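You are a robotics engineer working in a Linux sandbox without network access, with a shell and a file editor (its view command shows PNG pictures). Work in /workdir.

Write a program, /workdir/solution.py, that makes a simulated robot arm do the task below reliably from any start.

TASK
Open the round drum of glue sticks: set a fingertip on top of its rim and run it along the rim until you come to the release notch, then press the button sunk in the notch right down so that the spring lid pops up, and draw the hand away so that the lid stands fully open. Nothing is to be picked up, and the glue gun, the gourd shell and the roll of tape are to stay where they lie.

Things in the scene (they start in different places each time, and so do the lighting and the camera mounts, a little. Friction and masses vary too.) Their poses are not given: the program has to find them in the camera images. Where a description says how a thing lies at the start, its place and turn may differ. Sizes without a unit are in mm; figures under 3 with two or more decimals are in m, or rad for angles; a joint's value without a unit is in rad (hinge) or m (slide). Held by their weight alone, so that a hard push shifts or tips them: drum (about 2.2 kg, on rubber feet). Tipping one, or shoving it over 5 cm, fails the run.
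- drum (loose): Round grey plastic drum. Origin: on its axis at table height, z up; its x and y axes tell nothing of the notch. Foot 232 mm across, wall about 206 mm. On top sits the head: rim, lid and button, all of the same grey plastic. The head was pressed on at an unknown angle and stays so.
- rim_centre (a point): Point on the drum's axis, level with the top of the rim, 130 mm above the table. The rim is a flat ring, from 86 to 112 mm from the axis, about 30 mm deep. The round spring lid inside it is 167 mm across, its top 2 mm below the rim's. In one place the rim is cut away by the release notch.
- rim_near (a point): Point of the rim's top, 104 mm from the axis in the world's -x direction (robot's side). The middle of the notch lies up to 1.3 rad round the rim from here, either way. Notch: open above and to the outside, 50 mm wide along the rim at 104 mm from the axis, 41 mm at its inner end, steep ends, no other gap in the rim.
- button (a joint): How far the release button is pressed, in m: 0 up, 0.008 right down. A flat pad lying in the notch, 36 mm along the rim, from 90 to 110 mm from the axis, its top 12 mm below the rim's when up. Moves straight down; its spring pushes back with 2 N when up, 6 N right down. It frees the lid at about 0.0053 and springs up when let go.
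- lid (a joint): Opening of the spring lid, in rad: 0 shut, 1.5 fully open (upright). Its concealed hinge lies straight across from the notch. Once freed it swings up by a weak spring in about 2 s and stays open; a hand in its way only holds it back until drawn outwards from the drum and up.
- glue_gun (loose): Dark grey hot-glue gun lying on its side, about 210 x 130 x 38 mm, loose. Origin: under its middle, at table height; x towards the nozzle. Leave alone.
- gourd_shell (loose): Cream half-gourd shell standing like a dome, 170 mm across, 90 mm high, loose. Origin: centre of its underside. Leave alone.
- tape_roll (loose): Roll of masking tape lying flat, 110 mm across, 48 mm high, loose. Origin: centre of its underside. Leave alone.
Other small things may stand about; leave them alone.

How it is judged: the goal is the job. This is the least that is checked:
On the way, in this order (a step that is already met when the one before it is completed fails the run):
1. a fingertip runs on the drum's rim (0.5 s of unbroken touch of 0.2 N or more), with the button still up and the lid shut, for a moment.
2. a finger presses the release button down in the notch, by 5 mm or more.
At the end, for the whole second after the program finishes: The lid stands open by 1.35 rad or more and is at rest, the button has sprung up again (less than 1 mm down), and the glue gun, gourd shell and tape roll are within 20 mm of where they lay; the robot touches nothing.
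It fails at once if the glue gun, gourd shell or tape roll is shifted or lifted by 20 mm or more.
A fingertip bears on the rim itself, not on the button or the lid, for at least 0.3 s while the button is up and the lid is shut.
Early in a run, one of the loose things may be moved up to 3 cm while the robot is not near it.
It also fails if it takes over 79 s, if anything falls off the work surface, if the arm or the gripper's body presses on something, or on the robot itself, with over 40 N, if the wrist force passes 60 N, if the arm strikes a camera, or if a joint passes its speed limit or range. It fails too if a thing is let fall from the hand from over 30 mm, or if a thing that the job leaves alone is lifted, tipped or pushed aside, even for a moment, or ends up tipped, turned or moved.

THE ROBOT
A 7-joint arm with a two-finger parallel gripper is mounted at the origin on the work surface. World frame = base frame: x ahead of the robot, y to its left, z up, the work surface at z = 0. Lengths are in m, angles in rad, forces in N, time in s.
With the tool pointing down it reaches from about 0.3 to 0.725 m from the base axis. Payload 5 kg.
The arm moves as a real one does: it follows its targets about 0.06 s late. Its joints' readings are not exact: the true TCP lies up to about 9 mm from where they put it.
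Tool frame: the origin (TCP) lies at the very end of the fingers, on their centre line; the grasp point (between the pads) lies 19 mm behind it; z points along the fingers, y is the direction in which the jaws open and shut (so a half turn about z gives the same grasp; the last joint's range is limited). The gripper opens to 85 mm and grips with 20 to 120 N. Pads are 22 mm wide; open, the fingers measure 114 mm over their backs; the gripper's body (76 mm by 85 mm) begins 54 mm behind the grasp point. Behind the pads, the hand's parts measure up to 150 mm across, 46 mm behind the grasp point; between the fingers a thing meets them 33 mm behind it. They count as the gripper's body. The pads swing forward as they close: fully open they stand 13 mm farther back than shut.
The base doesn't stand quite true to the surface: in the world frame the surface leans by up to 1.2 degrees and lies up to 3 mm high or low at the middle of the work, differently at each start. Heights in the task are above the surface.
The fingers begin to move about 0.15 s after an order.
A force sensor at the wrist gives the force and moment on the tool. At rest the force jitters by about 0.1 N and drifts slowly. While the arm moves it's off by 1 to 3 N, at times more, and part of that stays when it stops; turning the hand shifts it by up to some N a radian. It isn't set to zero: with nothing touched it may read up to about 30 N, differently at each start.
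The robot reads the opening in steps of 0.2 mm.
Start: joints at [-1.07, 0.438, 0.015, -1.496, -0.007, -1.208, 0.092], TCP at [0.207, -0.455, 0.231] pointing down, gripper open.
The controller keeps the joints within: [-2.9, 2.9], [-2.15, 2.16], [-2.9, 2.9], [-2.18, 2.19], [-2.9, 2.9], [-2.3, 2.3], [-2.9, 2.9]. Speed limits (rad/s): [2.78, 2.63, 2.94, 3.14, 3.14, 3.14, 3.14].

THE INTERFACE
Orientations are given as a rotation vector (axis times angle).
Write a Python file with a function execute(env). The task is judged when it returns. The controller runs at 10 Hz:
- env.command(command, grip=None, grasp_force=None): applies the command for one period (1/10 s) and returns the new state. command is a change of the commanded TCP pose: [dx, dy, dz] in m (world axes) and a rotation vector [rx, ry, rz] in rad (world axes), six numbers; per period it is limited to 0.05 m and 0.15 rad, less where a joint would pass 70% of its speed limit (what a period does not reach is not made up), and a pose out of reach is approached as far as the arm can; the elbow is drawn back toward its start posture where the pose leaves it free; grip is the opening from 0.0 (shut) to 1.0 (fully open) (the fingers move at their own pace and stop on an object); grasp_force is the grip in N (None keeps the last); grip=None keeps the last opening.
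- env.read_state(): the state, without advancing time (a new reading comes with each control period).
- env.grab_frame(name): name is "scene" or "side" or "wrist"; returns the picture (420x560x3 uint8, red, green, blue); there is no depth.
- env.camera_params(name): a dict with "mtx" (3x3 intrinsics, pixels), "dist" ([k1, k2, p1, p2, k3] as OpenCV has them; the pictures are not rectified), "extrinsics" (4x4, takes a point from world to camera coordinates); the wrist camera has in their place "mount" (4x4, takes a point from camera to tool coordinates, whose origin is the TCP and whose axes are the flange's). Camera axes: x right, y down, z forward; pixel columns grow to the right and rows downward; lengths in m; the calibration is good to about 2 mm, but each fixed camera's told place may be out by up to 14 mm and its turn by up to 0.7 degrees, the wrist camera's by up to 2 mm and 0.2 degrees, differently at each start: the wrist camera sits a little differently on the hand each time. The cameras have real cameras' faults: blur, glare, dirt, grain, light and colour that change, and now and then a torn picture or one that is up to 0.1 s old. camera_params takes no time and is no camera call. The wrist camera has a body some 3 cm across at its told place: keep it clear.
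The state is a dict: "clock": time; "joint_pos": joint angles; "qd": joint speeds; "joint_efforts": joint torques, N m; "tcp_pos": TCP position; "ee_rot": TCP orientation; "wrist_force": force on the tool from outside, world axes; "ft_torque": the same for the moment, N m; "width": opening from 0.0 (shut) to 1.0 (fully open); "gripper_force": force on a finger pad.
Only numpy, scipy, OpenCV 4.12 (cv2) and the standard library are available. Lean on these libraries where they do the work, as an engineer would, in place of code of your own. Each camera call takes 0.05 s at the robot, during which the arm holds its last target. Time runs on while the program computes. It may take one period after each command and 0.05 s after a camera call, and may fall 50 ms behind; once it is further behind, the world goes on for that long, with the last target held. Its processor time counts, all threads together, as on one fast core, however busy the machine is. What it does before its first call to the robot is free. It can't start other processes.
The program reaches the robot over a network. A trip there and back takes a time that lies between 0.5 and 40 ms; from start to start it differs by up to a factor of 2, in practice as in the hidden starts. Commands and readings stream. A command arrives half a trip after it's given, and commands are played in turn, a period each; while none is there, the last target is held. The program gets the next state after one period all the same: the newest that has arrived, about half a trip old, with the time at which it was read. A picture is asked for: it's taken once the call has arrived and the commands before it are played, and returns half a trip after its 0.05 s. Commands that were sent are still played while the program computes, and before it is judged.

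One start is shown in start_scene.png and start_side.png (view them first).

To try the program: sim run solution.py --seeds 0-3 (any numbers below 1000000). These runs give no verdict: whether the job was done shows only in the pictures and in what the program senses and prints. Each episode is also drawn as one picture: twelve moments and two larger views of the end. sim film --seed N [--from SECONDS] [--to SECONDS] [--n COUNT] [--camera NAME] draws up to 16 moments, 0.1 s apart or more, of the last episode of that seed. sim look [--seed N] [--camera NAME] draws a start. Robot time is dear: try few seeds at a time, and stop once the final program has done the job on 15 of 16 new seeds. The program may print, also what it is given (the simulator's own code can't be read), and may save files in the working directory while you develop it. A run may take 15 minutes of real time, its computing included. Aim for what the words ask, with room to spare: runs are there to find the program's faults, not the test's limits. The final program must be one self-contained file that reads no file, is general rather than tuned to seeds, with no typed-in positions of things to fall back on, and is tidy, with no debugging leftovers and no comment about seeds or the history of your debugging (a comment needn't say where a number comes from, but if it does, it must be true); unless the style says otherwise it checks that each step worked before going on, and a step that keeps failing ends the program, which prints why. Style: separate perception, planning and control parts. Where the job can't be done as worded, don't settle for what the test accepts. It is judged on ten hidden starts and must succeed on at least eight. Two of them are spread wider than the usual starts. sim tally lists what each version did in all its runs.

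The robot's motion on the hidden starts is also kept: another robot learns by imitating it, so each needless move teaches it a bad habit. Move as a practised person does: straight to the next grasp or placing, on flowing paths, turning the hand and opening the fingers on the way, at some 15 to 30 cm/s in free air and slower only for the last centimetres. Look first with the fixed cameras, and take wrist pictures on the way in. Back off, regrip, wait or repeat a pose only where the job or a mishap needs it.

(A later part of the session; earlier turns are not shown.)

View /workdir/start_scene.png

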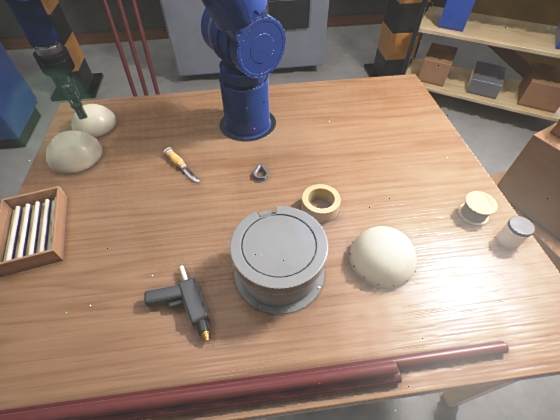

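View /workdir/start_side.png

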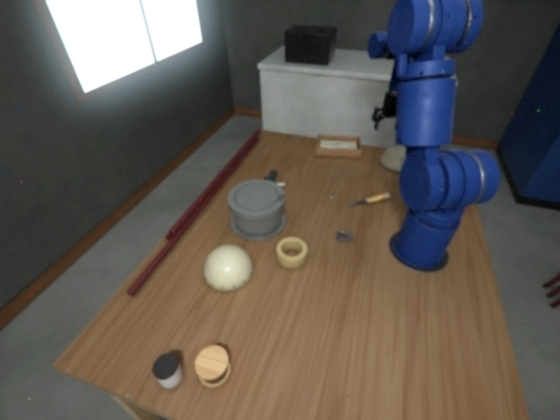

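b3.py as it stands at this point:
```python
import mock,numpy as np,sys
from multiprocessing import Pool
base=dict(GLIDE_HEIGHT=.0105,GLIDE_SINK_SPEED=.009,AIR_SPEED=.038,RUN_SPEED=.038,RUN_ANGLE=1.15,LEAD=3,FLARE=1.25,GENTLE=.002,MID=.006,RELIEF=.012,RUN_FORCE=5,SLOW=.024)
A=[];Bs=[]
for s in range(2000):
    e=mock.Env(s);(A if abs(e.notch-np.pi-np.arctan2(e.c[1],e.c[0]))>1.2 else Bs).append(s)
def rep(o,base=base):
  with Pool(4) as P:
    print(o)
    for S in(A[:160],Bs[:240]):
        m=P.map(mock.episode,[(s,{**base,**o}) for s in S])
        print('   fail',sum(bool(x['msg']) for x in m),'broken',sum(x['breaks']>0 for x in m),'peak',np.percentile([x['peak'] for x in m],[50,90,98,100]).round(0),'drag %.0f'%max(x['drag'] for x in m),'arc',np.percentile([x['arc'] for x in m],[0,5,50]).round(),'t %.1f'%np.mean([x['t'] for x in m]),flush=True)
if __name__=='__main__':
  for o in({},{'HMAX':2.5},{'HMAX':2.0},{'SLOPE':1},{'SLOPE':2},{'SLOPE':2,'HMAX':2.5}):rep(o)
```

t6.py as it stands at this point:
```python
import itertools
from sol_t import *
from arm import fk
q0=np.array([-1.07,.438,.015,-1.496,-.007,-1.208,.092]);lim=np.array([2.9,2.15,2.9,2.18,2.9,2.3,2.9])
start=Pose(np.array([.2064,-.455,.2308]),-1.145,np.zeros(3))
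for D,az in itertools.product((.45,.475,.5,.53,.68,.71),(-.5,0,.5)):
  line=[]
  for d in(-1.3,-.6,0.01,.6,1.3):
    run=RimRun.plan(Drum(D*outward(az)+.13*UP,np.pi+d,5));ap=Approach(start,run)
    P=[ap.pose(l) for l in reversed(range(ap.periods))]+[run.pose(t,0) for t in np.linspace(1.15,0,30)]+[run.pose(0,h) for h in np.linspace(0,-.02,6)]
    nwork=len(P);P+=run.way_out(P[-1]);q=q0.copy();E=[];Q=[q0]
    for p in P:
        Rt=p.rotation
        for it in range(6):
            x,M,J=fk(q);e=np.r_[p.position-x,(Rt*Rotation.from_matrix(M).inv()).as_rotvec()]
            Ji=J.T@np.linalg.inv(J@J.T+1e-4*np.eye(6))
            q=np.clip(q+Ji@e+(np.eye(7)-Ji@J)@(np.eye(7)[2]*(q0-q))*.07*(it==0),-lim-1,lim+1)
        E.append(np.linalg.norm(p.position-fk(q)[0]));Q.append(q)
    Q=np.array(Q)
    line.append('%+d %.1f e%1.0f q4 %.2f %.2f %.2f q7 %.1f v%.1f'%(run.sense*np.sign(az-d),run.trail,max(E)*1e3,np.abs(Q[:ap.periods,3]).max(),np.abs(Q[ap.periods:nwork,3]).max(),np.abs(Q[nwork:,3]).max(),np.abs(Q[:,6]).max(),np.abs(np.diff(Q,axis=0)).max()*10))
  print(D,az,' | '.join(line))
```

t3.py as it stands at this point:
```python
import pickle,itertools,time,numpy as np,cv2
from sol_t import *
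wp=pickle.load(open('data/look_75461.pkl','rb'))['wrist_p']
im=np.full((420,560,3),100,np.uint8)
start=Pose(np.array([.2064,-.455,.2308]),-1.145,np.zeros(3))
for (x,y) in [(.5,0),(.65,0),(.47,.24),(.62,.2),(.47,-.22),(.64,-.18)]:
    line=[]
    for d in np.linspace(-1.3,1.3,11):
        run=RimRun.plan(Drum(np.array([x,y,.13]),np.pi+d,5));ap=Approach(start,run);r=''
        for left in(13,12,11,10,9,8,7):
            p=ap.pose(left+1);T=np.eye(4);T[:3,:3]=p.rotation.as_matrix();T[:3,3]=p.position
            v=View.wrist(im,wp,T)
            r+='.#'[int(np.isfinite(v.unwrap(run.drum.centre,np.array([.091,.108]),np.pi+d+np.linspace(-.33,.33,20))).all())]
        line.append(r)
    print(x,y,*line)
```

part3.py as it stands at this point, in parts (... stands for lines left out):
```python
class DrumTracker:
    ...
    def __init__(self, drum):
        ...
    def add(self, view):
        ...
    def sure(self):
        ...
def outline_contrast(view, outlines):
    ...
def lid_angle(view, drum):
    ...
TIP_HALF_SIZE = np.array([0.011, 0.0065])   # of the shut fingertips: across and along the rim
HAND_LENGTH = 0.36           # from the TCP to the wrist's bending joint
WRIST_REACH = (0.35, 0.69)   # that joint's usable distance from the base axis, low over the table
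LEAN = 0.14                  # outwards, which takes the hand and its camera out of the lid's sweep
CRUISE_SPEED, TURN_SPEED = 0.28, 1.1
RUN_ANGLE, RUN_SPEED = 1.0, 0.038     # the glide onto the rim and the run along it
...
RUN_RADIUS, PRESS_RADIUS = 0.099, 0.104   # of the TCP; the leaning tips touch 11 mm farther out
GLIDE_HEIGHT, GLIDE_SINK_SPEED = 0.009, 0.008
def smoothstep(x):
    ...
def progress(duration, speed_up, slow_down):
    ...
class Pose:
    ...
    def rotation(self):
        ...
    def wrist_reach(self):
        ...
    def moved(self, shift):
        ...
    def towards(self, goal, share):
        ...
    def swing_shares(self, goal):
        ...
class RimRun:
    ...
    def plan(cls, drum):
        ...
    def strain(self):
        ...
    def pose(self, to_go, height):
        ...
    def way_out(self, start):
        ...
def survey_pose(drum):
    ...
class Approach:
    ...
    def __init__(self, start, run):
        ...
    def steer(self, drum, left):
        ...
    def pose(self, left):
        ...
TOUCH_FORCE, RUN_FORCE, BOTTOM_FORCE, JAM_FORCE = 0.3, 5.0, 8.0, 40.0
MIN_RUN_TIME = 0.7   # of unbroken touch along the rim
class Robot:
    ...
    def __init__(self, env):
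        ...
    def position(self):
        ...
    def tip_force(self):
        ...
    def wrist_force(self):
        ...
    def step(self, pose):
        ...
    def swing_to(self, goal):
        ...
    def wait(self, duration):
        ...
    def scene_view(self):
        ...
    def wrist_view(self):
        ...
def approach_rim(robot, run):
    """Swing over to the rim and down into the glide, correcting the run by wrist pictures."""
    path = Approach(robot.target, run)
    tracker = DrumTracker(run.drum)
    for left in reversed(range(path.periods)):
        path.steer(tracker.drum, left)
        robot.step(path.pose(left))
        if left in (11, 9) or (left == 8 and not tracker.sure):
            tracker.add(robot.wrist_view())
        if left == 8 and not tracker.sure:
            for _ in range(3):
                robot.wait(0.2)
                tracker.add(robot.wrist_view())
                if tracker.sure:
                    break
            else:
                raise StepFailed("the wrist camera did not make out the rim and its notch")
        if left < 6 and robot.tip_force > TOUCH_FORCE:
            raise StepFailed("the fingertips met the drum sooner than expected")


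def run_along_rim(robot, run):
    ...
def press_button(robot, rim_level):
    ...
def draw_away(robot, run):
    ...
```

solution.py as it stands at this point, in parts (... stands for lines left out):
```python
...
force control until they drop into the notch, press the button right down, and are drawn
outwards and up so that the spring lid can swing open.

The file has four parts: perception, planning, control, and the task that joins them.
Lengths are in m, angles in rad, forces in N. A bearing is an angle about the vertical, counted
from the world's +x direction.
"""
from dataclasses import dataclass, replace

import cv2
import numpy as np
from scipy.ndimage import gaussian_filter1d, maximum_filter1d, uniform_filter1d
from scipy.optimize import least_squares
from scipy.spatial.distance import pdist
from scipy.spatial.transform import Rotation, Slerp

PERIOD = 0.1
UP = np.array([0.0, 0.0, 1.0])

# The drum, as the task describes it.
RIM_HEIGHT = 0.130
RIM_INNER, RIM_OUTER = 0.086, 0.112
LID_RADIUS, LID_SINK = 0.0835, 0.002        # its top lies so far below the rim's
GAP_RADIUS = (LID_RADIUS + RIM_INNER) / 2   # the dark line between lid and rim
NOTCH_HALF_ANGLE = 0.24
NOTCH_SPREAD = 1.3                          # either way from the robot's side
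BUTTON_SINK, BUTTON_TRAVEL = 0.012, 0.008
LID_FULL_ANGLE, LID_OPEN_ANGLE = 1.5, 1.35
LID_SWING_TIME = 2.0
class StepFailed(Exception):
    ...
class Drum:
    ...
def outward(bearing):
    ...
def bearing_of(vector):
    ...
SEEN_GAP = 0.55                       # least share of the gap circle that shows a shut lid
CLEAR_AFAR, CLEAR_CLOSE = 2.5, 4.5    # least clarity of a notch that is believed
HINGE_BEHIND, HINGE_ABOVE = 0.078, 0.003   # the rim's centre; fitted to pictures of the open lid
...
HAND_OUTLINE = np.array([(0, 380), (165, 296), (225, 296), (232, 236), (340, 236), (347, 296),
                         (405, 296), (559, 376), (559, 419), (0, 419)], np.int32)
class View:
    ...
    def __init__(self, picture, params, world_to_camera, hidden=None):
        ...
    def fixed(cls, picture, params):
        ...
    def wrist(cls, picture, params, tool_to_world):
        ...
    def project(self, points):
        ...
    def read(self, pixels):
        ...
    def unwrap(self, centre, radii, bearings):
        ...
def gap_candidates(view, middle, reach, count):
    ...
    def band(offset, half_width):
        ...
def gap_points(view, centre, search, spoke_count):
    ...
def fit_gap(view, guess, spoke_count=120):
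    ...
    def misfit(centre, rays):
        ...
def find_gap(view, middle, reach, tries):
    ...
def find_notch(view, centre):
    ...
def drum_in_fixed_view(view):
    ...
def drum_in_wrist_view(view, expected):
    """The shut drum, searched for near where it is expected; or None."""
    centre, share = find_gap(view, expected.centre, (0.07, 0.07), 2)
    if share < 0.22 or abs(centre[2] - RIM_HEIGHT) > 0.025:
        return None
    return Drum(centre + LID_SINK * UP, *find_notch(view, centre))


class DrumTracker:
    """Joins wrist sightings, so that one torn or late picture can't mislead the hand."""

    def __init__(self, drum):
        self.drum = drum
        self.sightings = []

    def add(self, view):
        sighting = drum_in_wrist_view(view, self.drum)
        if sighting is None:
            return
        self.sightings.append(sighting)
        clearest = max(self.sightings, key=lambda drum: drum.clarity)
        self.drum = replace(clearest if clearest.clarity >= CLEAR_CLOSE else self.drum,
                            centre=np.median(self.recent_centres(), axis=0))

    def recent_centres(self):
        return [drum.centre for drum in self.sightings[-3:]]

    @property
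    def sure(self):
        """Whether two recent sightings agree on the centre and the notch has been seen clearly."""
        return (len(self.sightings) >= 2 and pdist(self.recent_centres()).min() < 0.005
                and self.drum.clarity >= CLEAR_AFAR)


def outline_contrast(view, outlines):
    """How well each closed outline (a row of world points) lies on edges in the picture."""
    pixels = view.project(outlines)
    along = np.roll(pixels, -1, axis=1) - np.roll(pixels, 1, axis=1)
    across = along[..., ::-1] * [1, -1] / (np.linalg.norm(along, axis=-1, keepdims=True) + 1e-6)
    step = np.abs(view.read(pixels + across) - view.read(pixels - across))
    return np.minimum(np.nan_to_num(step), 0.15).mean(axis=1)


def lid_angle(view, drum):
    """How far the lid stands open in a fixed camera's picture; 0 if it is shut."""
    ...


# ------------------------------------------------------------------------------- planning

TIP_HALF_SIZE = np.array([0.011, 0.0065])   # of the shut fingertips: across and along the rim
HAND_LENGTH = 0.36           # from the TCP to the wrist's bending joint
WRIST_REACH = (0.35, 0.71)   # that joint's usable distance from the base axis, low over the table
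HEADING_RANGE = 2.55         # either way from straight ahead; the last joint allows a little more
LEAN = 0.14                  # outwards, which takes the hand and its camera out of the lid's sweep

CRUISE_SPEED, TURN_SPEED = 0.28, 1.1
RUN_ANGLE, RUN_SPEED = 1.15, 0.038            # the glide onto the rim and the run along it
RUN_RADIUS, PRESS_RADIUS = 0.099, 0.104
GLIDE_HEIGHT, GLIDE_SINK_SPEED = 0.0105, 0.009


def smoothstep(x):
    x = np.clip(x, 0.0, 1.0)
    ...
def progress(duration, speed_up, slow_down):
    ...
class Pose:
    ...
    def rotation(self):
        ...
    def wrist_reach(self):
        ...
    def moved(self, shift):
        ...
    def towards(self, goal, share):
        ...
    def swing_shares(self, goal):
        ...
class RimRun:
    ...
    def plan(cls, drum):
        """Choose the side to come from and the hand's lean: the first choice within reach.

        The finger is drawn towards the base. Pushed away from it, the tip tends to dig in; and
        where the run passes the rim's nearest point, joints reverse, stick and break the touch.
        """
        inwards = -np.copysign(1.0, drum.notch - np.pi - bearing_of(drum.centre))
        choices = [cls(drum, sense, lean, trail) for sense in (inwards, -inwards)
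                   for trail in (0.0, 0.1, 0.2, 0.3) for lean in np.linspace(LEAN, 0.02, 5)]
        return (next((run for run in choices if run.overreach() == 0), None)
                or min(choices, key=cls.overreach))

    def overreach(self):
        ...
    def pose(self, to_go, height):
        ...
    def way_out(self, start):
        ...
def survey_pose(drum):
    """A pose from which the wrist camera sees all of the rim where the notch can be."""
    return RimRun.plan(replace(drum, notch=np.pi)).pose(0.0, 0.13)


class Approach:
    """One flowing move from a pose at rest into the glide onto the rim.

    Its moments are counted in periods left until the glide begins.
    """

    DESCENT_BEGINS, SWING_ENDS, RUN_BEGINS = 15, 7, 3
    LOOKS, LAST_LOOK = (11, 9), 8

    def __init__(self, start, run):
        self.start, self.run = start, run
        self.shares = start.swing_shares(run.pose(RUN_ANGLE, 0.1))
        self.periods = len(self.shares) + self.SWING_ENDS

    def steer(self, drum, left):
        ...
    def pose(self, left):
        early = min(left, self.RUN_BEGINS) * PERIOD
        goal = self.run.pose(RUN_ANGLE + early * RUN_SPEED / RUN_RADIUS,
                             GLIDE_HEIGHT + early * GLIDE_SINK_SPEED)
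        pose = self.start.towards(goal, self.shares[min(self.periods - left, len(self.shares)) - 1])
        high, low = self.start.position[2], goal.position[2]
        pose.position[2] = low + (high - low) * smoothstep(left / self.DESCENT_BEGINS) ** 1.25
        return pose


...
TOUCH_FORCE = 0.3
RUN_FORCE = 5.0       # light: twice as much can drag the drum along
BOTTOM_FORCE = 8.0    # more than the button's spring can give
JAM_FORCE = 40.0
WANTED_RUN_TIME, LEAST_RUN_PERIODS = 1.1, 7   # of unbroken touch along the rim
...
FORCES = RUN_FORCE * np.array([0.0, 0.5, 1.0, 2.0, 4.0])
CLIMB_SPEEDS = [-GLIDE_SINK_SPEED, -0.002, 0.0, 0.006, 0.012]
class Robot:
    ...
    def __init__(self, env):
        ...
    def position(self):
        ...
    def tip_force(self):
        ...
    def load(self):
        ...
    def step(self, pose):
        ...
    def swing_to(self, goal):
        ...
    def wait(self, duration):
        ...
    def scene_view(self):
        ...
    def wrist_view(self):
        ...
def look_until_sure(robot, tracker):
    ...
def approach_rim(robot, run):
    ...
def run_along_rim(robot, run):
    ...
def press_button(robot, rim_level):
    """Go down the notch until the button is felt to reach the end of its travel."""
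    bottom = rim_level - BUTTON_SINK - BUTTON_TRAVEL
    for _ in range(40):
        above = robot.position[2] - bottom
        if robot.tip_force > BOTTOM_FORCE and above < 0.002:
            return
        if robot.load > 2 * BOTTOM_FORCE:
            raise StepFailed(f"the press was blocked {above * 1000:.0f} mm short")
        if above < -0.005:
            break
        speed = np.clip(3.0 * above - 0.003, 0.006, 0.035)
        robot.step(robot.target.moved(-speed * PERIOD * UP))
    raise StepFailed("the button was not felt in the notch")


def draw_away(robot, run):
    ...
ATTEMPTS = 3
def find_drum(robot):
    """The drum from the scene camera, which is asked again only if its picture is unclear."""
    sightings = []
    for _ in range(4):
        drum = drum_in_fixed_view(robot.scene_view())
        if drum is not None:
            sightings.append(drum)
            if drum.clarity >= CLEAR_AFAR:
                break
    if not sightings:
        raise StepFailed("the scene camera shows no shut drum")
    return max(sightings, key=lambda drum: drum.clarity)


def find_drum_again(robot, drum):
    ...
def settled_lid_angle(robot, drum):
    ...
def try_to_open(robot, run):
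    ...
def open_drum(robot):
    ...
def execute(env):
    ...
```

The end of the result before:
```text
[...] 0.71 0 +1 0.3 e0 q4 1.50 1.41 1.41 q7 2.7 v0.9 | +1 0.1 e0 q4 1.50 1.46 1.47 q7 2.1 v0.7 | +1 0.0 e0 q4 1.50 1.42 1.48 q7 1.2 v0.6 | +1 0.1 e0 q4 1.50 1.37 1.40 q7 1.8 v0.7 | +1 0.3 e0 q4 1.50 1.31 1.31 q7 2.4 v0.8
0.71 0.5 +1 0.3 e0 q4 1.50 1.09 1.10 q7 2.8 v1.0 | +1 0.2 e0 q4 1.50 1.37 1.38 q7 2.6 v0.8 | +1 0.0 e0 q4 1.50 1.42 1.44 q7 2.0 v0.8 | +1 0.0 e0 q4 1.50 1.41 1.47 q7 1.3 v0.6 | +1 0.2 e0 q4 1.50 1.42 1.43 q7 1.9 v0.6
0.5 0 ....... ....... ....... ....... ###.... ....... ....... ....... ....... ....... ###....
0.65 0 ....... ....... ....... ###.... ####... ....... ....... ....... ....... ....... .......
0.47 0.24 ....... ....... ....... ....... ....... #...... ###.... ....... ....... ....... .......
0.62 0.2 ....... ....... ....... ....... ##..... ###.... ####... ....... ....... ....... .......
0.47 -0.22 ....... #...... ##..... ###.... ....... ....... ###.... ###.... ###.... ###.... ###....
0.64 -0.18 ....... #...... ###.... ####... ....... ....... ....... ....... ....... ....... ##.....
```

```bash
cd /workdir; python3 - <<'E'
s=open('solution.py').read()
s=s.replace("HEADING_RANGE = 2.55 ","HEADING_RANGE = 2.4  ").replace("CRUISE_SPEED, TURN_SPEED = 0.28, 1.1","CRUISE_SPEED, TURN_SPEED = 0.28, 1.1\nLOOK_HEIGHT = 0.14                            # over the rim, for a view of all its near half")
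s=s.replace('''        pose = self.start.towards(goal, self.shares[min(self.periods - left, len(self.shares)) - 1])
        high, low = self.start.position[2], goal.position[2]
''','''        share = self.shares[min(self.periods - left, len(self.shares)) - 1]
        pose = self.start.towards(goal, share)
        high = np.interp(smoothstep(1.5 * share), [0, 1],
                         [self.start.position[2], RIM_HEIGHT + LOOK_HEIGHT])
        low = goal.position[2]
''').replace("run.pose(RUN_ANGLE, 0.1)","run.pose(RUN_ANGLE, LOOK_HEIGHT)").replace("pose(0.0, 0.13)","pose(0.0, LOOK_HEIGHT)")
open('solution.py','w').write(s)
E
cp solution.py sol_t.py; cat > t3.py <<'E'
import pickle,itertools,time,numpy as np,cv2
import sol_t as S
from sol_t import *
wp=pickle.load(open('data/look_75461.pkl','rb'))['wrist_p']
im=np.full((420,560,3),100,np.uint8)
start=Pose(np.array([.2064,-.455,.2308]),-1.145,np.zeros(3))
for H,A,DB,SE in[(.14,1.15,15,7),(.14,1.1,15,7),(.14,1.05,15,7),(.14,1.1,15,8),(.14,1.1,15,9),(.16,1.15,16,8),(.16,1.1,16,9),(.12,1.05,15,8),(.14,1.15,15,9)]:
  S.LOOK_HEIGHT=H;S.RUN_ANGLE=A;Approach.DESCENT_BEGINS=DB;Approach.SWING_ENDS=SE;res=[];asd=[]
  for (x,y),d in itertools.product([(.5,0),(.65,0),(.47,.24),(.62,.2),(.47,-.22),(.64,-.18),(.57,.1),(.57,-.1)],np.linspace(-1.25,1.25,14)):
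        run=RimRun.plan(Drum(np.array([x,y,.13]),np.pi+d,5));ap=Approach(start,run);r=[]
        for left in(14,13,12,11,10,9,8):
            p=ap.pose(left+1);T=np.eye(4);T[:3,:3]=p.rotation.as_matrix();T[:3,3]=p.position
            v=View.wrist(im,wp,T)
            r.append(np.isfinite(v.unwrap(run.drum.centre,np.array([.091,.108]),np.pi+d+np.linspace(-.32,.32,20))).all())
        res.append(r);asd.append(d-np.arctan2(y,x))
  res=np.array(res);print(H,A,DB,SE,res.mean(0).round(2),np.round(np.array(asd)[~(res[:,2]|res[:,4])],1))
E
python3 t3.py
```

```text
0.14 1.15 15 7 [0.48 0.53 0.55 0.65 0.71 0.67 0.19] [-1.2 -1.2 -1.1  0.3  0.5  0.7  1.1 -1.7 -1.5 -1.3  0.2  0.4  0.6  0.8
 -1.6 -1.4 -1.2  0.2  0.4  0.6  0.7  0.9 -1.   0.9 -1.4 -1.2  0.3  0.5
  0.7  0.9]
0.14 1.1 15 7 [0.46 0.64 0.71 0.84 0.88 0.88 0.79] [-1.2 -1.2 -1.7 -1.5 -1.3 -1.6 -1.4 -1.2 -1.  -1.4]
0.14 1.05 15 7 [0.45 0.69 0.79 0.93 0.91 0.9  0.87] [-1.2 -1.7 -1.5 -1.6 -1.4 -1.2 -1.4]
0.14 1.1 15 8 [0.66 0.73 0.89 0.9  0.89 0.88 0.81] [-1.2 -1.7 -1.5 -1.6 -1.4 -1.2  0.9 -1.4]
0.14 1.1 15 9 [0.74 0.9  0.94 0.94 0.92 0.87 0.77] [-1.2 -1.6 -1.4  0.9  1.1  1.3  1.5]
0.16 1.15 16 8 [0.64 0.71 0.77 0.88 0.88 0.74 0.23] [-1.2 -1.1  1.1 -1.7 -1.5 -1.6 -1.4 -1.2  0.9  1.1 -1.4]
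0.16 1.1 16 9 [0.84 0.97 0.96 0.95 0.92 0.89 0.85] [-1.6 -1.4  0.9  1.5]
0.12 1.05 15 8 [0.6  0.69 0.86 0.9  0.88 0.87 0.3 ] [-1.2 -1.7 -1.5 -1.3 -1.6 -1.4 -1.2 -1.  -1.4]
0.14 1.15 15 9 [0.63 0.73 0.88 0.88 0.83 0.58 0.18] [-1.2  1.1 -1.7 -1.5 -1.6 -1.4 -1.2  0.9  1.1  1.3  1.5 -1.4]
```

```bash
cd /workdir; sed -i 's/RUN_ANGLE, RUN_SPEED = 1.15, 0.038 /RUN_ANGLE, RUN_SPEED = 1.08, 0.038 /; s/RUN_BEGINS = 15, 7, 3/RUN_BEGINS = 15, 8, 3/; s/LAST_LOOK = (11, 9), 8/LAST_LOOK = (12, 10), 9/' solution.py; cp solution.py sol_t.py; export OMP_NUM_THREADS=1; python3 -c "
import b3;b3.rep({},{})"; mv data/run_* old/; cat solution.py rec.py > dev.py; sim run dev.py --seeds 1,5,22,37,27,13
```

```text
{}
   fail 0 broken 27 peak [ 8. 11. 19. 28.] drag 9 arc [27. 31. 47.] t 9.8
   fail 0 broken 12 peak [ 7. 10. 12. 19.] drag 6 arc [23. 34. 45.] t 9.3
seed 1: ran (12.47 s, 0.06 s of it while the program computed)
  peaks (forces smoothed over 0.04 s; joint_speed as a share of its limit): {'wrist_N': 18.69, 'joint_speed': 0.21}
  printed:
     scene (array([538.1, 148.6, 130. ]), '-0.09 7.3')
     wrist (array([522.3, 160.7, 124.9]), '-0.08 17.3')
     wrist (array([522.5, 158.8, 125.6]), '-0.08 17.9')
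     sense 1.0 trail 0.0 lean 0.14 aside -0.38 D 0.546
      run_along_rim ends 7.7 err rad 2.3 tan -2.0 q4 -1.99 q7max 1.99 q3max 0.18
       F  0.0  0.0  0.0  0.0  0.3  4.7  6.0  4.7  4.8  5.6  5.4  4.9  5.3  5.2  4.9  4.6  4.7  4.8  4.7  4.8  4.6  5.3  5.6  4.8  4.6  0.0  0.0  0.0  0.0
       z  4.0  3.9  3.5  2.7  1.9  1.4  1.4  1.6  1.7  1.7  1.8  1.9  2.0  2.0  2.1  2.2  2.3  2.3  2.4  2.4  2.5  2.5  2.5  2.5  2.3  2.0  1.7  1.0  0.3
      press_button ends 8.7 err rad 1.7 tan 1.5 q4 -1.99 q7max 1.99 q3max 0.18
       F  0.0  0.0  0.0  0.0  4.1  4.7  5.3  4.8  5.1 14.0
       z  0.5  0.6 -2.2 -7.2 -11.7 -14.5 -15.8 -16.4 -17.2 -18.1
      draw_away ends 9.6 err rad 50.7 tan 0.2 q4 -1.96 q7max 1.99 q3max 0.18
       F 14.8  3.9  0.0  0.0  0.0  0.0  0.0  0.0  0.0
       W 17.0  5.4  2.0  1.0  1.2  0.7  1.4  1.2  0.7
     lid 1.54 lid 1.54Done: the lid stands open at about 1.54 rad.
    key 65176
seed 5: ran (12.25 s, 0.06 s of it while the program computed)
  peaks (forces smoothed over 0.04 s; joint_speed as a share of its limit): {'wrist_N': 13.87, 'joint_speed': 0.25}
  printed:
     scene (array([559.4, 179.9, 130. ]), '-1.33 4.2')
     wrist (array([556.2, 190.3, 125.5]), '0.00 0.0')
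     wrist (array([556. , 189.4, 126.9]), '0.00 0.0')
     sense 1.0 trail 0.0 lean 0.14 aside -1.66 D 0.588
      run_along_rim ends 7.9 err rad -2.4 tan -0.5 q4 -1.26 q7max 2.73 q3max 0.26
       F  0.0  0.0  0.0  0.0  0.0  0.0  0.0  0.0  0.0  0.4  3.4  4.3  4.5  5.7  5.6  5.4  5.3  5.5  5.6  5.4  5.4  4.4  4.5  3.0  0.0  0.0  0.0  0.0  0.0
       z  4.4  6.1  8.2  8.4  7.4  6.1  5.2  4.4  3.7  2.9  2.5  2.5  2.5  2.4  2.5  2.6  2.6  2.6  2.7  2.7  2.8  2.8  2.6  2.4  2.0  1.4  0.4 -0.6 -1.3
      press_button ends 8.5 err rad 1.4 tan -1.2 q4 -1.27 q7max 2.73 q3max 0.26
       F  0.0  0.0  0.0  4.5  6.7 10.7
       z -2.3 -2.9 -5.6 -11.0 -15.7 -17.5
      draw_away ends 9.4 err rad 47.9 tan 0.4 q4 -1.04 q7max 2.73 q3max 0.26
       F 11.3  4.3  0.5  0.0  0.0  0.0  0.0  0.0  0.0
       W 14.1  6.7  1.3  1.1  0.2  1.4  0.7  1.1  0.3
     lid 1.54 lid 1.56Done: the lid stands open at about 1.56 rad.
    key 46904
seed 22: ran (11.35 s, 0.06 s of it while the program computed)
  peaks (forces smoothed over 0.04 s; joint_speed as a share of its limit): {'wrist_N': 17.57, 'joint_speed': 0.26}
  printed:
     scene (array([ 482.4, -196.8,  130. ]), '-0.31 3.5')
     wrist (array([ 494.4, -187.5,  121.3]), '-0.27 12.7')
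     wrist (array([ 493.7, -197.2,  124.3]), '-0.32 10.4')
     wrist (array([ 494.2, -198.2,  125.5]), '-0.32 11.7')
     sense -1.0 trail 0.0 lean 0.14 aside 0.11 D 0.532
      run_along_rim ends 6.5 err rad 0.7 tan 1.2 q4 -1.95 q7max 1.34 q3max 0.32
       F  0.0  0.0  0.0  0.0  0.0  3.7  5.4  4.2  4.5  4.9  4.6  4.6  4.7  4.8  4.8  4.7  4.8  4.9  4.8  4.8  4.9  4.9  3.0  2.6  3.3  0.0  0.0  0.0  0.0
       z  8.0  6.3  5.7  5.1  4.3  3.6  3.5  3.6  3.6  3.6  3.6  3.6  3.6  3.6  3.6  3.6  3.6  3.6  3.6  3.5  3.5  3.5  3.5  3.4  2.9  2.4  2.1  1.6  1.5
      press_button ends 7.6 err rad 0.0 tan 1.1 q4 -1.98 q7max 1.34 q3max 0.32
       F  0.0  0.0  0.0  0.1  4.6  4.8  5.3  5.6  5.8  6.2 12.3
       z  1.4  0.1 -3.4 -8.4 -12.7 -14.8 -15.2 -15.4 -15.7 -16.3 -17.0
      draw_away ends 8.5 err rad 49.6 tan -1.4 q4 -1.98 q7max 1.34 q3max 0.32
       F 16.8  4.4  0.0  0.0  0.0  0.0  0.0  0.0  0.0
       W 17.8  6.1  1.3  0.8  0.9  1.1  1.1  0.9  0.4
     lid 1.58 lid 1.58Done: the lid stands open at about 1.58 rad.
    key 89752
seed 37: ran (12.58 s, 0.21 s of it while the program computed)
  peaks (forces smoothed over 0.04 s; joint_speed as a share of its limit): {'wrist_N': 15.31, 'joint_speed': 0.21}
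  printed:
     scene (array([587.8, 131.4, 130. ]), '-0.22 1.5')
     scene (array([587.8, 131.4, 130. ]), '-0.22 1.6')
     scene (array([587.8, 131.4, 130. ]), '-0.22 1.5')
     scene (array([587.8, 131.4, 130. ]), '-0.22 1.5')
     wrist (array([567.2, 149. , 116.7]), '-0.42 12.3')
     wrist (array([569. , 133.3, 121. ]), '-0.43 11.5')
     wrist (array([569.1, 133.1, 119.7]), '-0.44 12.7')
     sense 1.0 trail 0.0 lean 0.14 aside -0.67 D 0.584
      run_along_rim ends 8.2 err rad 3.5 tan -2.5 q4 -1.80 q7max 2.23 q3max 0.18
       F  0.0  0.0  0.0  0.0  0.0  0.0  0.0  0.0  0.6  5.1  5.9  5.5  5.4  5.5  5.4  5.5  5.7  5.9  5.7  5.6  5.8  5.5  4.7  4.6  0.0  0.0  0.0  0.0  0.0
       z  5.7  7.3  7.2  6.2  5.2  4.4  3.7  2.9  2.0  1.6  1.6  1.7  1.8  1.8  1.9  2.0  2.0  2.1  2.2  2.3  2.3  2.4  2.4  2.2  1.8  1.2  0.2 -0.8 -1.5
      press_button ends 8.8 err rad -0.4 tan 1.2 q4 -1.81 q7max 2.23 q3max 0.18
       F  0.0  0.0  0.0  3.7  4.7  5.5 11.8
       z -1.6 -1.2 -4.6 -10.4 -15.0 -17.3 -17.7
      draw_away ends 9.8 err rad 50.3 tan 0.2 q4 -1.76 q7max 2.23 q3max 0.18
       F 10.3  4.2  0.6  0.0  0.0  0.0  0.0  0.0  0.0
       W 15.0  6.8  1.3  1.8  0.8  0.4  0.4  0.5  0.6
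     lid 1.52 lid 1.52Done: the lid stands open at about 1.52 rad.
    key 107504
seed 27: ran (12.4 s)
  peaks (forces smoothed over 0.04 s; joint_speed as a share of its limit): {'wrist_N': 15.31, 'joint_speed': 0.26}
  printed:
     scene (array([590. , -85.1, 130. ]), '1.37 9.4')
     wrist (array([577.8, -85.2, 127.9]), '1.38 15.7')
     wrist (array([577.1, -85.7, 126.8]), '1.39 10.1')
     sense -1.0 trail 0.0 lean 0.14 aside 1.53 D 0.584
      run_along_rim ends 8.0 err rad 1.0 tan 0.0 q4 -1.29 q7max 2.35 q3max 0.79
       F  0.0  0.0  0.0  0.0  0.0  0.0  0.0  0.0  0.0  0.0  0.0  0.0  2.6  6.8  4.4  4.0  5.0  5.4  4.7  4.8  4.9  5.0  5.7  4.6  3.0  2.2  0.0  0.0  0.0  0.0  0.0  0.0
       z  5.0  6.3  8.0  8.2  7.3  6.1  5.3  4.5  3.6  2.8  2.1  1.3  0.1 -0.1 -0.1 -0.1 -0.2 -0.3 -0.3 -0.4 -0.4 -0.5 -0.5 -0.6 -0.7 -0.8 -1.2 -1.7 -2.5 -3.5 -4.3 -4.9
      press_button ends 8.7 err rad 0.3 tan 0.9 q4 -1.31 q7max 2.35 q3max 0.79
       F  0.0  0.0  0.0  2.7  5.4  8.0 12.6
       z -5.7 -6.9 -9.0 -13.6 -18.4 -20.9 -21.2
      draw_away ends 9.6 err rad 49.2 tan -0.3 q4 -1.14 q7max 2.35 q3max 0.79
       F 14.6 10.7  1.4  0.0  0.0  0.0  0.0  0.0  0.0
       W 15.3 11.8  3.0  1.2  0.7  0.7  1.3  1.0  0.9
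     lid 1.46 lid 1.46Done: the lid stands open at about 1.46 rad.
    key 49262
seed 13: ran (12.92 s)
  peaks (forces smoothed over 0.04 s; joint_speed as a share of its limit): {'wrist_N': 25.06, 'joint_speed': 0.22}
  printed:
     scene (array([637.7, 222.6, 130. ]), '-1.26 6.3')
     wrist (array([636.2, 230.4, 124.2]), '0.00 0.0')
     wrist (array([636. , 229.8, 123.7]), '0.00 0.0')
     sense 1.0 trail 0.2 lean 0.05 aside -1.61 D 0.676
      run_along_rim ends 8.6 err rad -0.8 tan -0.1 q4 -1.25 q7max 2.69 q3max 0.34
       F  0.0  0.0  0.0  0.0  0.0  0.0  0.0  0.0  0.0  0.0  0.0  0.2  5.1  7.6  6.1  5.9  5.8  5.6  5.6  6.0  5.8  5.7  6.4  6.6  2.3  0.0  0.0  0.0  0.0  0.0  0.0  0.0
       z  3.6  6.4  8.9  9.0  7.7  6.4  5.5  4.8  4.0  2.9  2.3  1.6  1.0  0.8  1.0  1.0  1.1  1.1  1.2  1.2  1.2  1.3  1.3  1.3  1.3  0.6  0.1 -0.5 -1.6 -2.6 -3.4 -3.9
      press_button ends 9.2 err rad 1.2 tan -1.4 q4 -1.26 q7max 2.69 q3max 0.34
       F  0.0  0.0  0.0  4.5  6.5 26.2
       z -4.1 -3.9 -6.9 -12.7 -17.7 -19.4
      draw_away ends 10.1 err rad 47.5 tan 0.7 q4 -1.06 q7max 2.69 q3max 0.34
       F 23.7  9.4  2.5  0.0  0.0  0.0  0.0  0.0  0.0
       W 24.5 12.2  2.4  0.6  0.7  2.2  1.3  0.7  0.8
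     lid 1.54 lid 1.54Done: the lid stands open at about 1.54 rad.
    key 95917
seed 1 drawn, picture: /workdir/pics/film_24_1.png
seed 5 drawn, picture: /workdir/pics/film_24_5.png
seed 13 drawn, picture: /workdir/pics/film_24_13.png
seed 22 drawn, picture: /workdir/pics/film_24_22.png
seed 27 drawn, picture: /workdir/pics/film_24_27.png
seed 37 drawn, picture: /workdir/pics/film_24_37.png
6 run
```

```bash
cd /workdir; python3 - <<'E'
s=open('solution.py').read()
a=s.index("class DrumTracker");b=s.index("def outline_contrast")
s=s[:a]+'''class DrumTracker:
    """Joins wrist sightings, so that one torn or late picture can't mislead the hand."""

    def __init__(self, drum):
        self.drum = drum
        self.sightings = []
        self.agreed = False

    def add(self, view):
        sighting = drum_in_wrist_view(view, self.drum)
        if sighting is None:
            return
        self.sightings.append(sighting)
        best = min(combinations(self.sightings, 2), default=[sighting],
                   key=lambda pair: np.linalg.norm(pair[0].centre - pair[1].centre))
        self.agreed = len(best) == 2 and np.linalg.norm(best[0].centre - best[1].centre) < 0.005
        if not self.agreed:
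            best = [sighting]
        centre = np.mean([drum.centre for drum in best], axis=0)
        centre[2] = max(drum.centre[2] for drum in best)   # too high is the safe side to err on
        clearest = max(best, key=lambda drum: drum.clarity)
        self.drum = replace(clearest if clearest.clarity >= CLEAR_CLOSE else self.drum,
                            centre=centre)

    @property
    def sure(self):
        """Whether two sightings agree on the centre and the notch has been seen clearly."""
        return self.agreed and self.drum.clarity >= CLEAR_AFAR


'''+s[b:]
s=s.replace("from scipy.spatial.distance import pdist\n","").replace("import dataclass, replace\n","import dataclass, replace\nfrom itertools import combinations\n")
s=s.replace("** 1.25","** 1.5")
s=s.replace('''        choices = [cls(drum, sense, lean, trail) for sense in (inwards, -inwards)
                   for trail in (0.0, 0.1, 0.2, 0.3) for lean in np.linspace(LEAN, 0.02, 5)]
''','''        postures = sorted(product(np.linspace(LEAN, 0.02, 5), (0.0, 0.1, 0.2, 0.3)),
                          key=lambda posture: posture[1] / 2 - posture[0])
        choices = [cls(drum, sense, lean, trail)
                   for sense in (inwards, -inwards) for lean, trail in postures]
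''').replace("import combinations","import combinations, product")
s=s.replace("np.clip(3.0 * above - 0.003, 0.006, 0.035)","np.clip(2.0 * above - 0.002, 0.010, 0.030)")
s=s.replace("    for _ in range(4):\n        drum = drum_in_fixed","    for _ in range(3):\n        drum = drum_in_fixed")
open('solution.py','w').write(s)
E
cp solution.py sol_t.py; export OMP_NUM_THREADS=1; python3 -c "
import b3,mock;b3.rep({},{});mock.bench({},200)"; python3 t6.py | cut -c1-230
cat solution.py rec.py > dev.py; sim run dev.py --seeds 13
cat > fault.py <<'E'
_n=[0];_w=drum_in_wrist_view
def drum_in_wrist_view(v,e):
    r=_w(v,e);_n[0]+=1
    return replace(r,notch=r.notch+.45) if r is not None and _n[0]<=2 else r
E
cat solution.py rec.py fault.py > dev2.py; sim run dev2.py --seeds 4
```

```text
{}
   fail 0 broken 25 peak [ 8. 12. 19. 26.] drag 13 arc [27. 31. 47.] t 10.0
   fail 1 broken 10 peak [ 7. 10. 12. 17.] drag 5 arc [ 1. 34. 46.] t 9.4
{} 
   fails 1 peak [ 7. 10. 17.] longest [0.02 1.22 1.37] arc [ 1. 34. 48.] drag [0. 6.] broken 15 press 32.0 t 9.5
0.45 -0.5 +1 0.0 e0 q4 1.71 2.16 2.17 q7 2.4 v1.5 | -1 0.2 e0 q4 2.01 2.15 2.16 q7 0.9 v0.7 | +1 0.0 e0 q4 1.78 2.07 2.08 q7 1.7 v0.9 | +1 0.0 e0 q4 1.64 1.91 1.91 q7 2.4 v1.0 | +1 0.0 e0 q4 1.50 1.60 1.60 q7 2.5 v0.9
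0.45 0 +1 0.0 e0 q4 1.52 1.94 1.95 q7 2.8 v1.1 | +1 0.0 e0 q4 1.75 2.16 2.16 q7 2.2 v0.9 | +1 0.3 e0 q4 2.07 2.20 2.21 q7 0.8 v0.6 | +1 0.0 e0 q4 1.80 2.08 2.08 q7 1.8 v0.8 | +1 0.0 e0 q4 1.59 1.82 1.82 q7 2.5 v0.8
0.45 0.5 +1 0.0 e0 q4 1.50 1.69 1.69 q7 2.8 v0.8 | +1 0.0 e0 q4 1.64 2.05 2.05 q7 2.7 v0.8 | +1 0.0 e0 q4 1.78 2.16 2.16 q7 2.1 v0.6 | -1 0.2 e0 q4 1.95 2.11 2.11 q7 1.2 v0.6 | +1 0.0 e0 q4 1.79 2.05 2.06 q7 2.1 v0.7
0.475 -0.5 +1 0.0 e0 q4 1.62 2.09 2.10 q7 2.4 v1.5 | +1 0.0 e0 q4 1.82 2.15 2.16 q7 1.6 v1.1 | +1 0.0 e0 q4 1.77 2.06 2.07 q7 1.8 v0.9 | +1 0.0 e0 q4 1.56 1.83 1.84 q7 2.4 v1.0 | +1 0.0 e0 q4 1.50 1.51 1.51 q7 2.5 v0.9
0.475 0 +1 0.0 e0 q4 1.50 1.86 1.87 q7 2.8 v1.1 | +1 0.0 e0 q4 1.75 2.18 2.18 q7 2.3 v0.9 | +1 0.0 e0 q4 1.91 2.10 2.11 q7 1.2 v0.7 | +1 0.0 e0 q4 1.78 2.05 2.06 q7 1.9 v0.8 | +1 0.0 e0 q4 1.50 1.74 1.75 q7 2.5 v0.8
0.475 0.5 +1 0.0 e0 q4 1.50 1.60 1.60 q7 2.7 v0.8 | +1 0.0 e0 q4 1.55 1.98 1.98 q7 2.7 v0.8 | +1 0.0 e0 q4 1.80 2.18 2.19 q7 2.2 v0.7 | +1 0.0 e0 q4 1.91 2.11 2.11 q7 1.3 v0.7 | +1 0.0 e0 q4 1.71 1.98 1.98 q7 2.1 v0.7
0.5 -0.5 +1 0.0 e0 q4 1.53 2.02 2.02 q7 2.3 v1.5 | +1 0.0 e0 q4 1.81 2.15 2.16 q7 1.7 v1.1 | +1 0.0 e0 q4 1.72 2.01 2.01 q7 1.8 v0.9 | +1 0.0 e0 q4 1.50 1.76 1.76 q7 2.3 v0.9 | +1 0.0 e0 q4 1.50 1.42 1.42 q7 2.5 v0.9
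0.5 0 +1 0.0 e0 q4 1.50 1.78 1.79 q7 2.7 v1.1 | +1 0.0 e0 q4 1.67 2.11 2.11 q7 2.2 v0.9 | +1 0.0 e0 q4 1.90 2.09 2.10 q7 1.2 v0.7 | +1 0.0 e0 q4 1.70 1.98 1.99 q7 1.9 v0.8 | +1 0.0 e0 q4 1.50 1.66 1.67 q7 2.5 v0.8
0.5 0.5 +1 0.0 e0 q4 1.50 1.51 1.51 q7 2.7 v0.8 | +1 0.0 e0 q4 1.50 1.90 1.90 q7 2.7 v0.8 | +1 0.0 e0 q4 1.74 2.15 2.15 q7 2.2 v0.7 | +1 0.0 e0 q4 1.89 2.09 2.10 q7 1.3 v0.7 | +1 0.0 e0 q4 1.63 1.91 1.91 q7 2.0 v0.7
0.53 -0.5 +1 0.0 e0 q4 1.50 1.93 1.93 q7 2.3 v1.4 | +1 0.0 e0 q4 1.75 2.10 2.11 q7 1.6 v1.0 | +1 0.0 e0 q4 1.62 1.92 1.92 q7 1.8 v0.9 | +1 0.0 e0 q4 1.50 1.66 1.67 q7 2.3 v0.9 | +1 0.0 e0 q4 1.50 1.30 1.31 q7 2.5 v0.9
0.53 0 +1 0.0 e0 q4 1.50 1.68 1.68 q7 2.7 v1.0 | +1 0.0 e0 q4 1.56 2.02 2.02 q7 2.2 v0.8 | +1 0.0 e0 q4 1.85 2.03 2.04 q7 1.2 v0.7 | +1 0.0 e0 q4 1.60 1.89 1.90 q7 1.8 v0.8 | +1 0.0 e0 q4 1.50 1.57 1.57 q7 2.4 v0.8
0.53 0.5 +1 0.0 e0 q4 1.50 1.38 1.39 q7 2.7 v0.7 | +1 0.0 e0 q4 1.50 1.80 1.80 q7 2.7 v0.7 | +1 0.0 e0 q4 1.64 2.06 2.06 q7 2.1 v0.6 | +1 0.0 e0 q4 1.83 2.03 2.04 q7 1.3 v0.7 | +1 0.0 e0 q4 1.52 1.82 1.82 q7 2.0 v0.6
0.68 -0.5 +1 0.0 e0 q4 1.50 1.39 1.39 q7 2.3 v1.2 | +1 0.0 e0 q4 1.50 1.62 1.65 q7 1.6 v0.9 | +1 0.0 e0 q4 1.50 1.42 1.44 q7 1.7 v0.9 | +1 0.1 e0 q4 1.50 1.25 1.26 q7 2.3 v1.0 | +1 0.3 e0 q4 1.50 1.06 1.06 q7 2.6 v0.9
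0.68 0 +1 0.2 e0 q4 1.50 1.38 1.39 q7 2.6 v0.9 | +1 0.0 e0 q4 1.50 1.49 1.50 q7 2.1 v0.7 | +1 0.0 e0 q4 1.50 1.53 1.58 q7 1.1 v0.7 | +1 0.0 e0 q4 1.50 1.38 1.40 q7 1.8 v0.7 | +1 0.2 e0 q4 1.50 1.28 1.28 q7 2.4 v0.8
0.68 0.5 +1 0.3 e0 q4 1.50 1.17 1.17 q7 2.8 v0.8 | +1 0.1 e0 q4 1.50 1.36 1.36 q7 2.5 v0.7 | +1 0.0 e0 q4 1.50 1.54 1.56 q7 2.0 v0.6 | +1 0.0 e0 q4 1.50 1.53 1.58 q7 1.2 v0.7 | +1 0.0 e0 q4 1.50 1.28 1.29 q7 2.0 v0.7
0.71 -0.5 +1 0.1 e0 q4 1.50 1.37 1.38 q7 2.2 v1.1 | +1 0.0 e0 q4 1.50 1.50 1.54 q7 1.6 v0.8 | +1 0.0 e0 q4 1.50 1.30 1.33 q7 1.7 v0.9 | +1 0.2 e0 q4 1.50 1.27 1.28 q7 2.2 v0.9 | +1 0.3 e0 q4 1.50 1.02 1.03 q7 2.4 v0.9
0.71 0 +1 0.3 e0 q4 1.50 1.41 1.41 q7 2.6 v0.9 | +1 0.1 e0 q4 1.50 1.46 1.47 q7 2.0 v0.7 | +1 0.0 e0 q4 1.50 1.42 1.48 q7 1.1 v0.7 | +1 0.1 e0 q4 1.50 1.37 1.40 q7 1.7 v0.7 | +1 0.3 e0 q4 1.50 1.31 1.31 q7 2.3 v0.7
0.71 0.5 +1 0.3 e0 q4 1.50 1.08 1.09 q7 2.6 v1.0 | +1 0.2 e0 q4 1.50 1.37 1.38 q7 2.5 v0.6 | +1 0.0 e0 q4 1.50 1.42 1.44 q7 2.0 v0.6 | +1 0.0 e0 q4 1.50 1.41 1.47 q7 1.2 v0.7 | +1 0.1 e0 q4 1.50 1.29 1.30 q7 2.0 v0.6
seed 13: ran (13.12 s)
  peaks (forces smoothed over 0.04 s; joint_speed as a share of its limit): {'wrist_N': 16.38, 'joint_speed': 0.24}
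  printed:
     scene (array([637.7, 222.6, 130. ]), '-1.26 6.3')
     wrist (array([636.2, 231.2, 122.7]), '0.00 0.0')
     wrist (array([635.3, 229.6, 123.4]), '0.00 0.0')
     sense 1.0 trail 0.3 lean 0.14 aside -1.61 D 0.676
      run_along_rim ends 8.6 err rad 1.5 tan 0.0 q4 -1.35 q7max 2.78 q3max 0.14
       F  0.0  0.0  0.0  0.0  0.0  0.0  0.0  0.0  0.0  0.0  0.0  0.0  5.6  8.9  6.1  5.1  5.2  5.9  6.2  5.7  5.0  5.3  5.8  6.1  0.3  0.0  0.0  0.0  0.0  0.0  0.0  0.0
       z  3.9  4.4  6.7  7.7  7.1  5.9  4.8  4.1  2.9  1.9  2.2  1.7  0.1 -0.2  0.1  0.2  0.2  0.2  0.2  0.3  0.4  0.5  0.5  0.6  0.2 -0.4 -1.0 -1.7 -2.6 -3.6 -4.5 -5.1
      press_button ends 9.4 err rad 0.1 tan -0.5 q4 -1.36 q7max 2.78 q3max 0.14
       F  0.0  0.0  0.0  1.6  4.9  5.6  6.0  9.9
       z -5.3 -4.4 -5.6 -10.7 -15.4 -18.0 -18.8 -19.5
      draw_away ends 10.3 err rad 46.5 tan 0.4 q4 -1.17 q7max 2.78 q3max 0.14
       F 16.1  6.6  2.2  0.0  0.0  0.0  0.0  0.0  0.0
       W 17.3  9.4  2.5  1.1  1.1  1.1  1.2  0.9  1.0
     lid 1.54 lid 1.54Done: the lid stands open at about 1.54 rad.
    key 95917
seed 13 drawn, picture: /workdir/pics/film_25_13.png
1 run
seed 4: ran (20.33 s)
  peaks (forces smoothed over 0.04 s; joint_speed as a share of its limit): {'wrist_N': 26.08, 'joint_speed': 0.4}
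  printed:
     scene (array([611.2,   3.7, 130. ]), '0.26 5.9')
     wrist (array([624.7,  13.2, 124.4]), '0.28 19.3')
     wrist (array([624.6,  12.1, 124.1]), '0.34 9.2')
     sense -1.0 trail 0.0 lean 0.14 aside 0.71 D 0.625
      run_along_rim ends 6.9 err rad 0.5 tan 1.7 q4 -1.56 q7max 1.79 q3max 0.55
       F  0.0  0.0  0.0  0.0  0.0  0.0  0.0  1.8  4.1  4.8  6.3  6.1  5.5  5.3  5.3  5.5  5.2  5.3  5.5  5.5  5.4  5.3  5.4  6.0  6.3  5.7  4.9  4.2  5.2
       z  6.8  6.5  8.2  8.6  7.6  6.2  5.2  4.5  4.3  4.4  4.3  4.3  4.4  4.5  4.5  4.6  4.6  4.7  4.7  4.7  4.8  4.8  4.8  4.9  4.9  5.0  5.1  5.1  5.1
      draw_away ends 7.8 err rad 49.5 tan -0.6 q4 -1.52 q7max 1.79 q3max 0.55
       F  3.8  0.0  0.0  0.0  0.0  0.0  0.0  0.0  0.0
       W  5.8  1.7  1.2  1.2  0.5  1.2  0.9  1.1  1.1
    Attempt 1 failed: no notch was felt where it was seen.
     wrist (array([625.9,  11.9, 127.5]), '0.28 19.3')
     wrist (array([625.9,  12.1, 127.3]), '0.28 19.8')
     wrist (array([624.3,  12.4, 126.9]), '0.30 18.5')
     wrist (array([624.1,  12. , 125.9]), '0.28 17.1')
     sense -1.0 trail 0.0 lean 0.14 aside 0.28 D 0.624
      run_along_rim ends 15.5 err rad 1.7 tan 1.1 q4 -1.66 q7max 1.79 q3max 0.55
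       F  0.0  0.0  0.0  0.0  0.0  0.0  3.1  5.0  3.8  4.3  4.9  4.9  5.0  5.2  5.0  5.0  5.3  5.0  5.1  5.4  5.3  4.2  4.0  3.0  0.0  0.0  0.0  0.0  0.0
       z  5.5  5.9  5.4  4.4  3.5  2.6  2.0  1.9  2.0  2.1  2.0  2.1  2.1  2.2  2.2  2.2  2.3  2.3  2.3  2.3  2.4  2.3  2.2  1.9  1.4  0.8  0.1 -0.6 -1.3
      press_button ends 16.6 err rad -0.6 tan 0.4 q4 -1.69 q7max 1.79 q3max 0.55
       F  0.0  0.0  0.0  0.0  0.0  3.4  4.3  4.6  5.0  5.6 16.9
       z -1.8 -2.8 -4.4 -6.0 -8.1 -11.3 -13.9 -15.4 -16.4 -17.2 -18.1
      draw_away ends 17.5 err rad 49.8 tan -1.1 q4 -1.72 q7max 1.79 q3max 0.55
       F 24.6 10.1  0.7  0.0  0.0  0.0  0.0  0.0  0.0
       W 25.7 14.9  1.3  1.6  0.3  1.7  1.3  0.8  1.0
     lid 1.50 lid 1.50Done: the lid stands open at about 1.50 rad.
    key 48655
seed 4 drawn, picture: /workdir/pics/film_26_4.png
1 run
```

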